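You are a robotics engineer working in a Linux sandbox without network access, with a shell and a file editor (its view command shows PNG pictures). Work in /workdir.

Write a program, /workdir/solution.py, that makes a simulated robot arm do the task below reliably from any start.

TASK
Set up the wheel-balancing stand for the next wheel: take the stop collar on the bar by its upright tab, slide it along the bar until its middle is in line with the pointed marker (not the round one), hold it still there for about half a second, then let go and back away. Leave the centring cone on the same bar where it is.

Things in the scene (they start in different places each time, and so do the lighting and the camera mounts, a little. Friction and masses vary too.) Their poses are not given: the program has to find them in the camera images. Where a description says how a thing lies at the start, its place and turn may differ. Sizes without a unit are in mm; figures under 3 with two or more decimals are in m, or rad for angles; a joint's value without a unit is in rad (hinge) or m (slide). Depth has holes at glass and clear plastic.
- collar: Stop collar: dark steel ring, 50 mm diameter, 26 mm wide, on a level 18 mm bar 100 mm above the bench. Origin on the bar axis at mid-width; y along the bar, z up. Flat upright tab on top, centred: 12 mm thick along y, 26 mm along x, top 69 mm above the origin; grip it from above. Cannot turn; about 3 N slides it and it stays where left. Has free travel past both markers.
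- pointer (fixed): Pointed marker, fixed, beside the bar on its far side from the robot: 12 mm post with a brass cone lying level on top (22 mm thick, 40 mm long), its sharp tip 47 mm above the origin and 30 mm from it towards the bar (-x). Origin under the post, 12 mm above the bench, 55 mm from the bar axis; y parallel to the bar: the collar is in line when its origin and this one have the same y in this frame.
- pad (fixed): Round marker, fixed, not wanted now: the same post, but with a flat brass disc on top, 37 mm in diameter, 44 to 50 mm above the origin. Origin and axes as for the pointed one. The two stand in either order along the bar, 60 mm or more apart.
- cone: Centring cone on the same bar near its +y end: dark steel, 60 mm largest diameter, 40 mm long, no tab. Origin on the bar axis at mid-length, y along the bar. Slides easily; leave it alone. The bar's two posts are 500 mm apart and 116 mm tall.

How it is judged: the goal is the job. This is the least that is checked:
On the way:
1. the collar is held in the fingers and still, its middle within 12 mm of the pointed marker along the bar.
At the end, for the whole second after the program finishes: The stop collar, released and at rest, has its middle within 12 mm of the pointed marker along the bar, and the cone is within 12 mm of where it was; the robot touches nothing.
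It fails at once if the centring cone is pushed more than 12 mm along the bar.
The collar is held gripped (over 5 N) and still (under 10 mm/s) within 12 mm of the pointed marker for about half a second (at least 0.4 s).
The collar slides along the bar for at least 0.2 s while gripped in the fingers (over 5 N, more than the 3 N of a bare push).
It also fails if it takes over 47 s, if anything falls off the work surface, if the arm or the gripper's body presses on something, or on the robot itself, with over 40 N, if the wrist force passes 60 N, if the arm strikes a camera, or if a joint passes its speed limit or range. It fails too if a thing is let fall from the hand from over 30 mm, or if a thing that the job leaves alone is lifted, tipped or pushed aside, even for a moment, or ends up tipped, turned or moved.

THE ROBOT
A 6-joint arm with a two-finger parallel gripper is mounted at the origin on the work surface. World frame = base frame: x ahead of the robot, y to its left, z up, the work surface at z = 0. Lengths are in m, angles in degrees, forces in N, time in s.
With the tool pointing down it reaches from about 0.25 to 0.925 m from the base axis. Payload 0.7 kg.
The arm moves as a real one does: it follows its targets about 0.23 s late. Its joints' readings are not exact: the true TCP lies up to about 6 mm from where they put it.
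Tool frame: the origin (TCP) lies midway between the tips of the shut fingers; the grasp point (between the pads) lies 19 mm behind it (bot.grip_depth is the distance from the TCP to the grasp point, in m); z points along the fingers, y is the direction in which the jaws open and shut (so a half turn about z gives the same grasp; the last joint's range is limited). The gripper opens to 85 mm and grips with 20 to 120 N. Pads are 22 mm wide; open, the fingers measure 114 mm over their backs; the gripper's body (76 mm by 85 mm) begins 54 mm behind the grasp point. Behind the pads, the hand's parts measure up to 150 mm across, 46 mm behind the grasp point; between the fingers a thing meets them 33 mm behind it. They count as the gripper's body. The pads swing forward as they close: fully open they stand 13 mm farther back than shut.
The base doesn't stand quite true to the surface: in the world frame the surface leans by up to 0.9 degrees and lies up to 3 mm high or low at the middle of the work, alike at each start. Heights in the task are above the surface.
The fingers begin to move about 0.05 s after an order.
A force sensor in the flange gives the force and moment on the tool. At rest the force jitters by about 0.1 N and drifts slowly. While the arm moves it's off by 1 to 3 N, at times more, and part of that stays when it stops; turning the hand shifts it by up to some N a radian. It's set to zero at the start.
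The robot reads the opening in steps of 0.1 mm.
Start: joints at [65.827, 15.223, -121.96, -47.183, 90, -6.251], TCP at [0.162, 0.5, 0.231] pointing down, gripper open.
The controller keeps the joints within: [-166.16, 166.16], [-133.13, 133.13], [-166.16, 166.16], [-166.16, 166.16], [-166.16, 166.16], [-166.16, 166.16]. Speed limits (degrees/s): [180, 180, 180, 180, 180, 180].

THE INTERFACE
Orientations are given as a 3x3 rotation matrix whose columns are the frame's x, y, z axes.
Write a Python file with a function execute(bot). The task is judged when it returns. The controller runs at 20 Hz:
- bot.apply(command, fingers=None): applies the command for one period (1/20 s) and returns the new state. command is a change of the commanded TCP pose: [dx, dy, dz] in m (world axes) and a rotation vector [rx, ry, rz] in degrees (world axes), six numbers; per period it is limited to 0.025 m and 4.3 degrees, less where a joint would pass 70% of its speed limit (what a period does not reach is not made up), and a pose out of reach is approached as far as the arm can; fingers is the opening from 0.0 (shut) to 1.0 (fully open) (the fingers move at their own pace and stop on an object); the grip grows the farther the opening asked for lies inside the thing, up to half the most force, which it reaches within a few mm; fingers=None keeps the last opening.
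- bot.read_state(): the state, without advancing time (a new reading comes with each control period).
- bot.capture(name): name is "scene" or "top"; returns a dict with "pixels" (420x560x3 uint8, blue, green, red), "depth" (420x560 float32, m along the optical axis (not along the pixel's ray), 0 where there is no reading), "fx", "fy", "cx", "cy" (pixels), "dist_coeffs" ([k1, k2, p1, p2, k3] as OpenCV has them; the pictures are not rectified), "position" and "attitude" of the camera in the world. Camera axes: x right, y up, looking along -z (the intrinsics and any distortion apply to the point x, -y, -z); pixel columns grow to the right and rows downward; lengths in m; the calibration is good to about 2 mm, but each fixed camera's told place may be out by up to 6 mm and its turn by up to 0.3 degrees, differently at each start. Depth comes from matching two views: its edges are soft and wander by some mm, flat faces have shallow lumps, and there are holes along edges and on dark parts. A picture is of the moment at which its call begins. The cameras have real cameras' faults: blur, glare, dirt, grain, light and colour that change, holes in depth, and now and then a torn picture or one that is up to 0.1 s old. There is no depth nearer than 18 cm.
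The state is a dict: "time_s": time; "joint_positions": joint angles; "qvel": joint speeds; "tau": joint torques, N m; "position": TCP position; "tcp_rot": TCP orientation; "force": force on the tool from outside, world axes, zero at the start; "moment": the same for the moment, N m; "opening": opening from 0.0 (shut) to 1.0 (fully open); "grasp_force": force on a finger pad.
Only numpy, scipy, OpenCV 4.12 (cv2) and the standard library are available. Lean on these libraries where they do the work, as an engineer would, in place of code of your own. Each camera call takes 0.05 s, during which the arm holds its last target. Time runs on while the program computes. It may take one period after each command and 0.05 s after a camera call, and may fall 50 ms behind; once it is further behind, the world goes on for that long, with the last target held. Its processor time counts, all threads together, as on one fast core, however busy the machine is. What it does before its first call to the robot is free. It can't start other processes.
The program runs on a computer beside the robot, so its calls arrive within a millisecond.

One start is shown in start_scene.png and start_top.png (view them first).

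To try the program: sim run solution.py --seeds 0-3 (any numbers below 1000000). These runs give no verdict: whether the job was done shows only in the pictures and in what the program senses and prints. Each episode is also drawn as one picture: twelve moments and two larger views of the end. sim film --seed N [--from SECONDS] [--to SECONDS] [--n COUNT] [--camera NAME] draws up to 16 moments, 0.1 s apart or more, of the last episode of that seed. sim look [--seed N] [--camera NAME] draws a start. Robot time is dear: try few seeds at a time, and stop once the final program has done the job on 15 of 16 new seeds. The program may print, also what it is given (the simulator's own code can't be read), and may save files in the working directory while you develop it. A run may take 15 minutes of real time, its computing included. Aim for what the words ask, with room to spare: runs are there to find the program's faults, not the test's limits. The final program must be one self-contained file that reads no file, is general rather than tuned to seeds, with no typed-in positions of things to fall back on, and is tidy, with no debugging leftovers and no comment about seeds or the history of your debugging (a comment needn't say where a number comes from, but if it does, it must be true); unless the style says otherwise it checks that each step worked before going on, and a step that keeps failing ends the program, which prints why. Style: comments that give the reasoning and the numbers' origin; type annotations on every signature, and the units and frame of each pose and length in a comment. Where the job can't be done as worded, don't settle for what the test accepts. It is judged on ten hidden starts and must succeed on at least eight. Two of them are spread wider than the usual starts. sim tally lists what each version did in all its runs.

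View /workdir/start_scene.png

View /workdir/start_top.png

```bash
cd /workdir; ls -la; sim --help; sim run --help; sim look --help; python3 -c "import matplotlib; print(matplotlib.__version__)"; nproc
```

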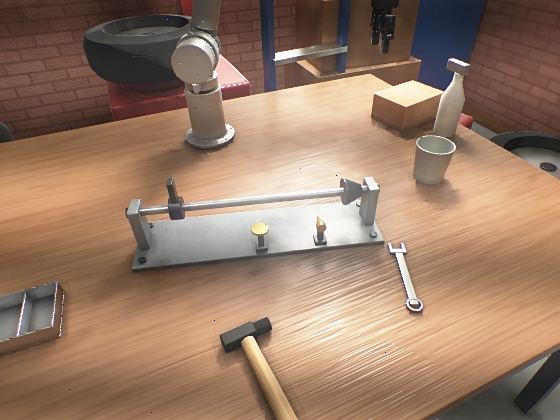

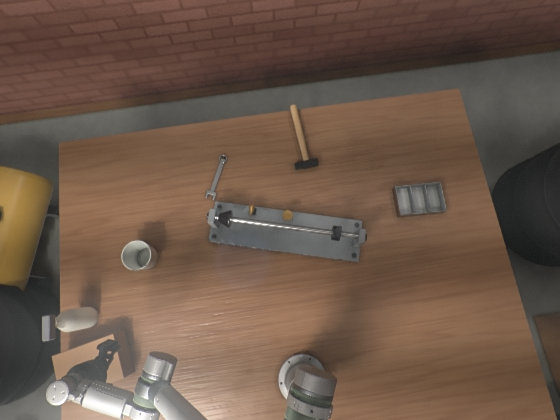

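```text
total 600
drwxr-xr-x  3 agent agent   4096 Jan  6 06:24 .
drwxr-xr-x 23 root  root    4096 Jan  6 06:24 ..
drwxr-xr-x  2 agent agent   4096 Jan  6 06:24 pics
-rw-r--r--  1 agent agent 333163 Jan  1  1970 start_scene.png
-rw-r--r--  1 agent agent 265555 Jan  1  1970 start_top.png
usage: sim [-h] {run,look,film,tally} ...

positional arguments:
  {run,look,film,tally}

options:
  -h, --help            show this help message and exit
usage: sim run [-h] [--seeds SEEDS] [--film] program

positional arguments:
  program

options:
  -h, --help     show this help message and exit
  --seeds SEEDS
  --film
usage: sim look [-h] [--seed SEED] [--camera CAMERA]

options:
  -h, --help       show this help message and exit
  --seed SEED
  --camera CAMERA
4
Traceback (most recent call last):
  File "<string>", line 1, in <module>
    import matplotlib; print(matplotlib.__version__)
    ^^^^^^^^^^^^^^^^^
ModuleNotFoundError: No module named 'matplotlib'
```

```bash
cd /workdir; mkdir -p data; cat > cap.py <<'E'
import pickle, os, time
def execute(bot):
    d={'state':bot.read_state(),'scene':[],'top':[]}
    for i in range(6):
        for n in('scene','top'): d[n].append(bot.capture(n))
    k=len(os.listdir('data'))
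    pickle.dump(d,open(f'data/c{k}.pkl','wb'))
    print(k,bot.grip_depth)
    if k==0:
        print(d['state'])
    for n in('scene','top'): print({a:b for a,b in d[n][0].items() if a not in('pixels','depth')})
E
sim run cap.py --seeds 0-0; ls data pics
```

```text
seed 0: ran (1.9 s)
  peaks (forces smoothed over 0.04 s; joint_speed as a share of its limit): {'wrist_N': 0.02, 'joint_speed': 0.0}
  printed:
    0 0.0187
    {'time_s': 0.0, 'joint_positions': array([  65.82692202,   15.25251746, -121.98567847,  -47.16207147,
             90.0003485 ,   -6.25192949]), 'qvel': array([ 0.02495792, -0.01578207, -0.04829988, -0.02608844, -0.03725891,
            0.01499133]), 'tau': array([-8.33693238e-02, -2.16940447e+01,  1.12993818e+01, -2.52507161e+00,
           -7.64354077e-03,  4.72558748e-03]), 'position': array([0.16142805, 0.49923555, 0.23079624]), 'tcp_rot': array([[ 3.07707482e-01,  9.51480848e-01, -5.49612346e-04],
           [ 9.51480091e-01, -3.07707936e-01, -1.20962792e-03],
           [-1.32005788e-03, -1.50733644e-04, -9.99999117e-01]]), 'force': array([0., 0., 0.]), 'moment': array([-7.46959113e-05, -1.05099534e-03,  6.35758009e-04]), 'grasp_force': 0.0, 'opening': 0.9998360655737705}
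    {'fx': 377.475, 'fy': 377.06666666666666, 'cx': 287.94083333333333, 'cy': 210.02499999999998, 'dist_coeffs': array([-5.457e-02,  6.415e-02,  2.800e-04, -1.000e-05, -2.073e-02]), 'position': array([ 1.12071213, -0.24596634,  0.60191839]), 'attitude': array([[ 0.38869369, -0.5867161 ,  0.71040935],
           [ 0.92121787,  0.23360187, -0.31110739],
           [ 0.01657876,  0.77536726,  0.63129292]])}
    {'fx': 344.40875, 'fy': 343.95374999999996, 'cx': 277.53999999999996, 'cy': 210.83, 'dist_coeffs': array([-0.04968,  0.05976, -0.0006 ,  0.00123, -0.02101]), 'position': array([ 0.31511088, -0.00317185,  1.22496539]), 'attitude': array([[ 0.02259176,  0.97922557, -0.20151155],
           [-0.99970261,  0.02027592, -0.01354928],
           [-0.00918197,  0.20175772,  0.97939242]])}
1 run
data:
c0.pkl

pics:
```

```bash
cd /workdir; sim run cap.py --seeds 1-9 | grep -E "^seed|position'" | cut -c1-60,170-300; ls data pics; cat > v.py <<'E'
import pickle,cv2,numpy as np,glob
def load(k): return pickle.load(open(f'data/c{k}.pkl','rb'))
if __name__=='__main__':
  for n in('scene','top'):
    ims=[load(k)[n][0]['pixels'] for k in range(1,10)]
    cv2.imwrite(f'pics/all_{n}.png',np.vstack([np.hstack(ims[i*3:i*3+3]) for i in range(3)]))
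E
python3 v.py
```

View /workdir/pics/all_scene.png

View /workdir/pics/all_top.png

```text
seed 1: ran (1.9 s)
    {'fx': 377.475, 'fy': 377.06666666666666, 'cx': 287.94082.073e-02]), 'position': array([ 1.10486488, -0.22522578,  0.60266933]), 'attitude': array([[ 0.39657768, -0.61167885,  0.68452548]
    {'fx': 344.40875, 'fy': 343.95374999999996, 'cx': 277.53on': array([0.31441258, 0.01773111, 1.20711772]), 'attitude': array([[-0.11940914,  0.97090721, -0.20755878],
seed 2: ran (1.9 s)
    {'fx': 377.475, 'fy': 377.06666666666666, 'cx': 287.94082.073e-02]), 'position': array([ 1.09321628, -0.21966186,  0.59686452]), 'attitude': array([[ 0.39679111, -0.59211668,  0.70139479]
    {'fx': 344.40875, 'fy': 343.95374999999996, 'cx': 277.53on': array([ 0.31223496, -0.01094105,  1.20800896]), 'attitude': array([[ 0.14544303,  0.9684436 , -0.20239396],
seed 3: ran (1.9 s)
    {'fx': 377.475, 'fy': 377.06666666666666, 'cx': 287.94082.073e-02]), 'position': array([ 1.11022562, -0.21988019,  0.59748836]), 'attitude': array([[ 0.37000352, -0.58875192,  0.71865748]
    {'fx': 344.40875, 'fy': 343.95374999999996, 'cx': 277.53on': array([ 0.34124579, -0.01487081,  1.24077873]), 'attitude': array([[ 0.01471918,  0.9868297 , -0.16109155],
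seed 4: ran (1.9 s)
    {'fx': 377.475, 'fy': 377.06666666666666, 'cx': 287.94082.073e-02]), 'position': array([ 1.1337066, -0.2291574,  0.591583 ]), 'attitude': array([[ 0.34563571, -0.56097534,  0.75222511],
    {'fx': 344.40875, 'fy': 343.95374999999996, 'cx': 277.53on': array([ 0.33117805, -0.01174198,  1.23047886]), 'attitude': array([[-0.03002861,  0.97895664, -0.20184693],
seed 5: ran (1.9 s)
    {'fx': 377.475, 'fy': 377.06666666666666, 'cx': 287.94082.073e-02]), 'position': array([ 1.13287475, -0.22473659,  0.59872529]), 'attitude': array([[ 0.36840798, -0.58083577,  0.72588248]
    {'fx': 344.40875, 'fy': 343.95374999999996, 'cx': 277.53on': array([ 0.3183528 , -0.00361176,  1.23830791]), 'attitude': array([[-0.0068639 ,  0.98125159, -0.19260895],
seed 6: ran (1.9 s)
    {'fx': 377.475, 'fy': 377.06666666666666, 'cx': 287.94082.073e-02]), 'position': array([ 1.12278413, -0.21807087,  0.60722609]), 'attitude': array([[ 0.34860109, -0.60236908,  0.71807296]
    {'fx': 344.40875, 'fy': 343.95374999999996, 'cx': 277.53on': array([0.31005621, 0.0017073 , 1.20511746]), 'attitude': array([[-0.01875094,  0.9749774 , -0.22151179],
seed 7: ran (1.9 s)
    {'fx': 377.475, 'fy': 377.06666666666666, 'cx': 287.94082.073e-02]), 'position': array([ 1.09579379, -0.23920356,  0.57727994]), 'attitude': array([[ 0.42275793, -0.57376357,  0.7014778 ]
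    {'fx': 344.40875, 'fy': 343.95374999999996, 'cx': 277.53on': array([ 0.29930194, -0.0031704 ,  1.2153775 ]), 'attitude': array([[ 0.10743692,  0.96963134, -0.21970976],
seed 8: ran (1.9 s)
    {'fx': 377.475, 'fy': 377.06666666666666, 'cx': 287.94082.073e-02]), 'position': array([ 1.12009344, -0.20687177,  0.59639517]), 'attitude': array([[ 0.32936161, -0.6046085 ,  0.72523755]
    {'fx': 344.40875, 'fy': 343.95374999999996, 'cx': 277.53on': array([0.31449431, 0.01080759, 1.24138716]), 'attitude': array([[-0.01426313,  0.97996215, -0.19867246],
seed 9: ran (1.9 s)
    {'fx': 377.475, 'fy': 377.06666666666666, 'cx': 287.94082.073e-02]), 'position': array([ 1.09193659, -0.22595743,  0.60555793]), 'attitude': array([[ 0.40953918, -0.58224789,  0.70232831]
    {'fx': 344.40875, 'fy': 343.95374999999996, 'cx': 277.53on': array([ 0.32920515, -0.00827704,  1.22365402]), 'attitude': array([[ 0.10775951,  0.97296167, -0.20428774],
data:
c0.pkl
c1.pkl
c2.pkl
c3.pkl
c4.pkl
c5.pkl
c6.pkl
c7.pkl
c8.pkl
c9.pkl

pics:
```

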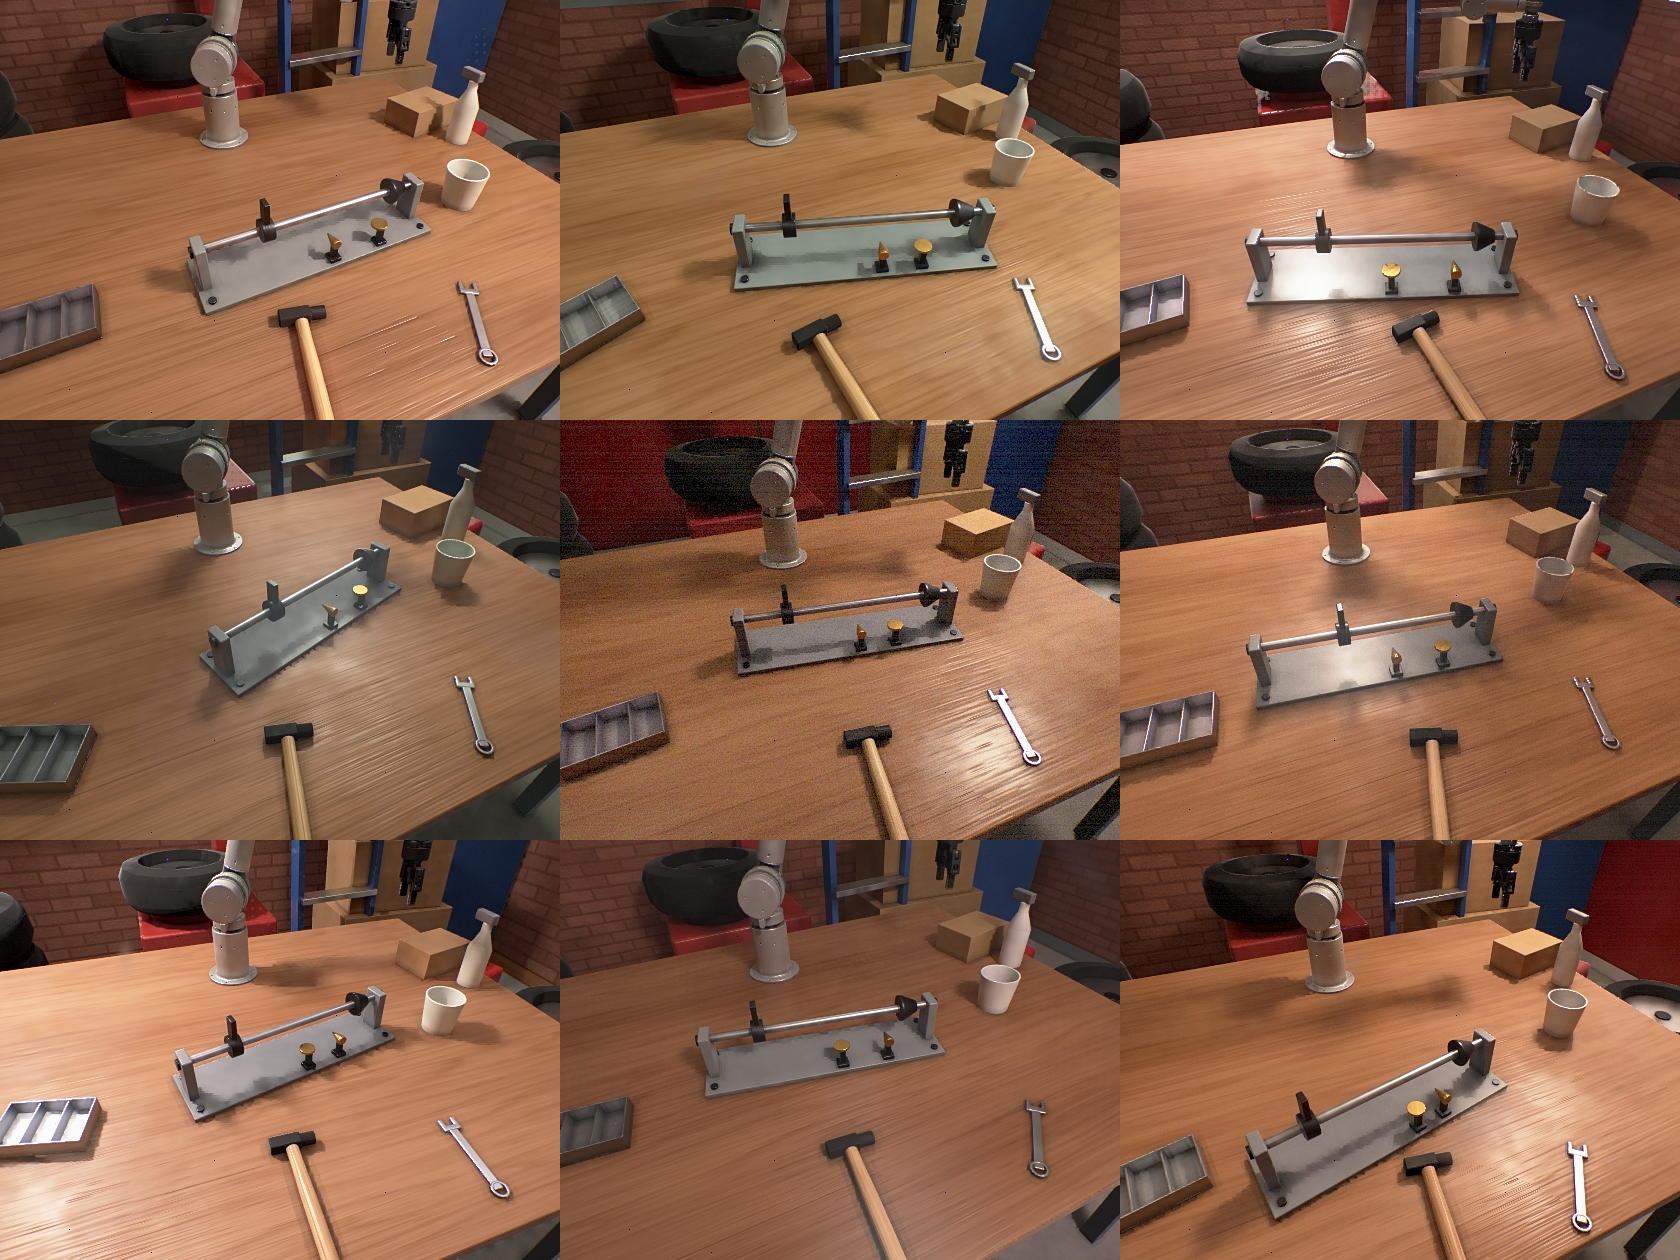

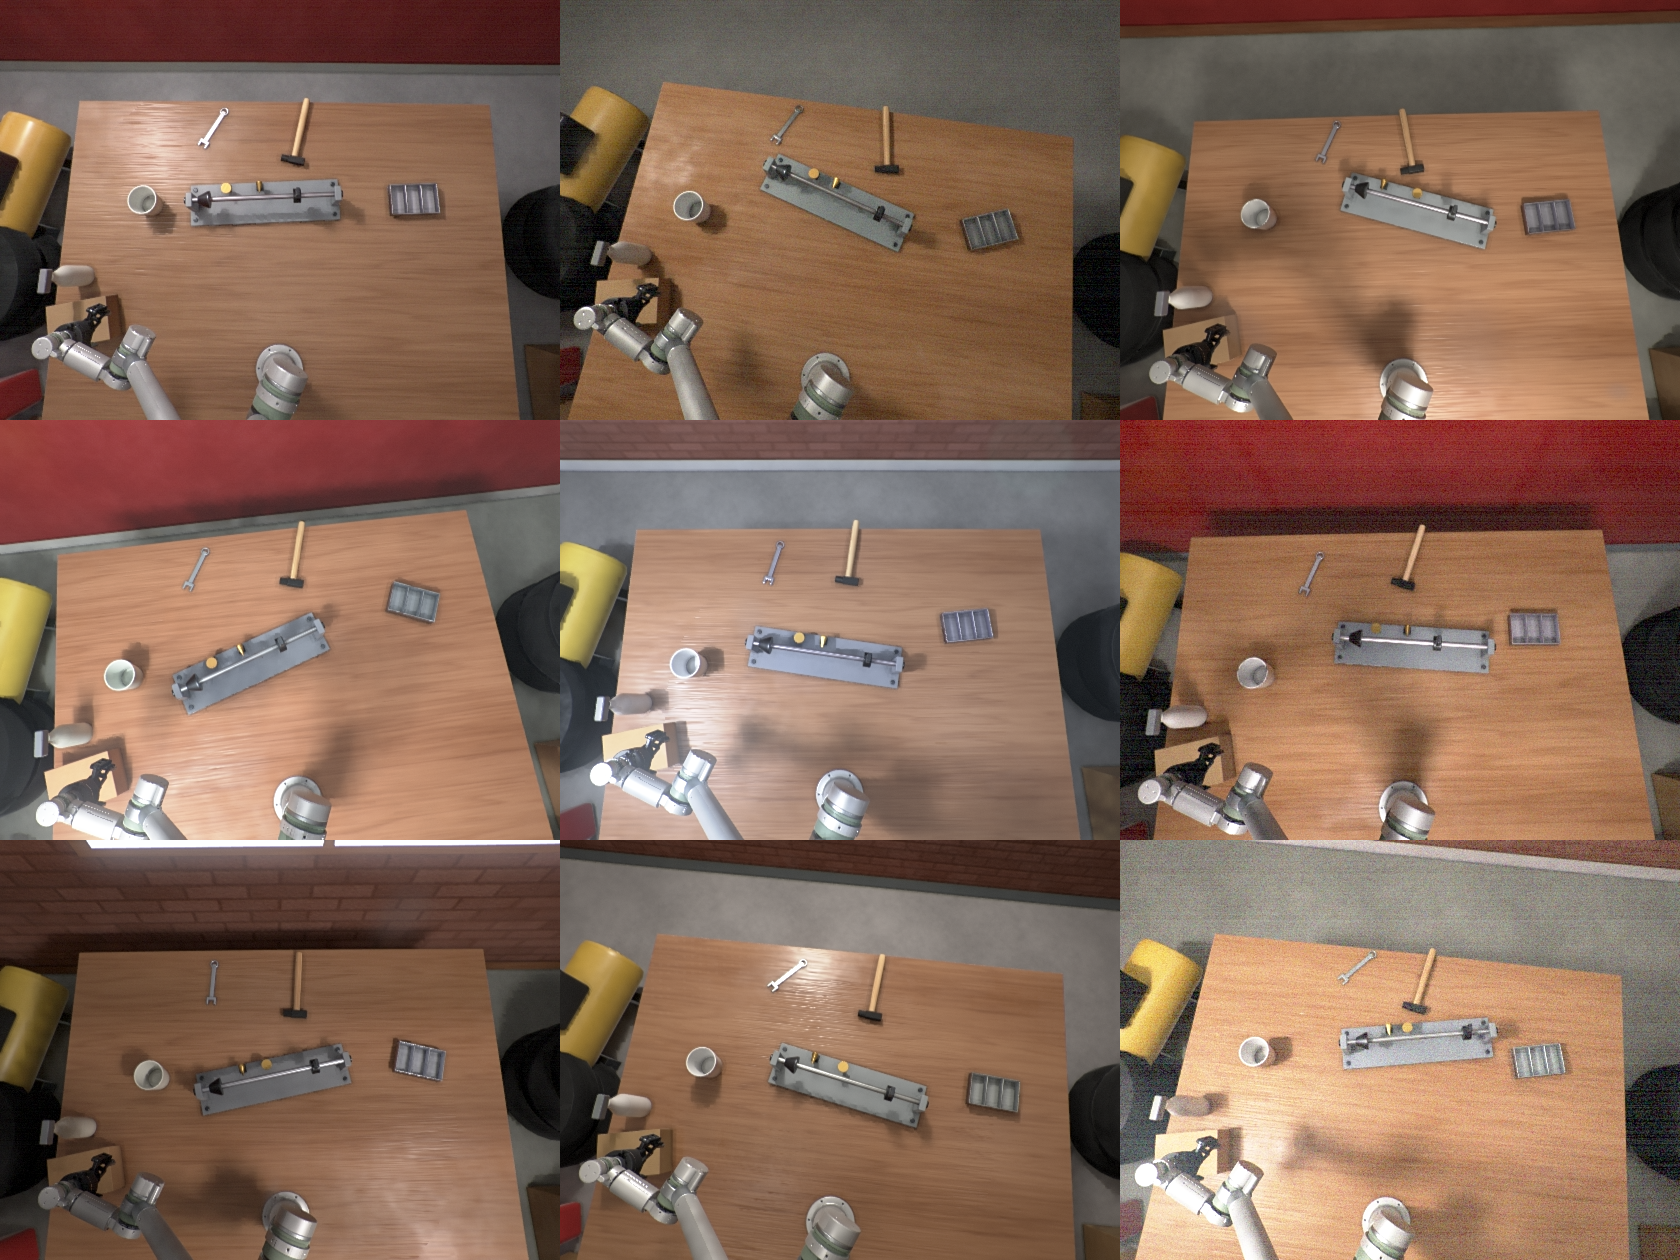

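```bash
cd /workdir; cat > v2.py <<'E'
from v import *
def cloud(c,depth):
    K=np.array([[c['fx'],0,c['cx']],[0,c['fy'],c['cy']],[0,0,1]])
    u,v=np.meshgrid(np.arange(560.),np.arange(420.))
    n=cv2.undistortPoints(np.stack([u,v],-1).reshape(-1,1,2),K,c['dist_coeffs']).reshape(420,560,2)
    r=np.stack([n[...,0],-n[...,1],-np.ones_like(u)],-1)@c['attitude'].T
    return c['position']+r*depth[...,None]
rows=[]
for k in (0,4,5):
  d=load(k)
  for n in('scene','top'):
    D=np.stack([c['depth'] for c in d[n]]);D[D==0]=np.nan
    dm=np.nanmedian(D,0);P=cloud(d[n][0],dm)
    im=np.median([c['pixels'] for c in d[n]],0).astype(np.uint8)
    m=(P[...,2]>.08)&(P[...,2]<.13)&(P[...,0]>.35)&(P[...,0]<.8)&(abs(P[...,1])<.3)
    vv,uu=np.nonzero(m);u,v=int(np.median(uu)),int(np.median(vv))
    h=cv2.applyColorMap(np.clip(np.nan_to_num(P[...,2]+.01)/.19*255,0,255).astype(np.uint8),cv2.COLORMAP_TURBO);h[np.isnan(dm)]=0
    W,H=(160,70) if n=='scene' else (107,47)
    rows.append(np.hstack([cv2.resize(x[v-H+15:v+H+15,u-W:u+W],(960,420),interpolation=cv2.INTER_NEAREST) for x in(im,h)]))
    t=(abs(P[...,2])<.02)&(P[...,0]>.2)&(P[...,0]<.8)&(abs(P[...,1])<.5)
    p=P[t];A=np.c_[p[:,0]-.5,p[:,1],np.ones(len(p))];w=np.ones(len(p),bool)
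    for i in range(5):
        s=np.linalg.lstsq(A[w],p[w,2],rcond=None)[0];r=p[:,2]-A@s;w=abs(r)<2.5*r[w].std()
    print(k,n,s,r[w].std(),np.nanmedian(np.nanstd(D,0)[t]))
cv2.imwrite('pics/d.png',np.vstack(rows[:4]))
E
python3 -W ignore v2.py
```

View /workdir/pics/d.png

```text
0 scene [-0.00580098  0.01630744  0.00395679] 0.0009951632919817325 0.0013654155
0 top [-0.00622469  0.01216318  0.00543077] 0.0015878469000680218 0.0021753802
4 scene [-0.00135864  0.0142366  -0.00152912] 0.0009568273867274664 0.0013433738
4 top [-0.00341365  0.01732656  0.0004817 ] 0.0015402666729599154 0.0021415967
5 scene [-0.004861    0.00985036  0.00208689] 0.000992152132586457 0.0013646933
5 top [-0.00316182  0.01210524 -0.00040141] 0.0016464227940729203 0.0022555315
```

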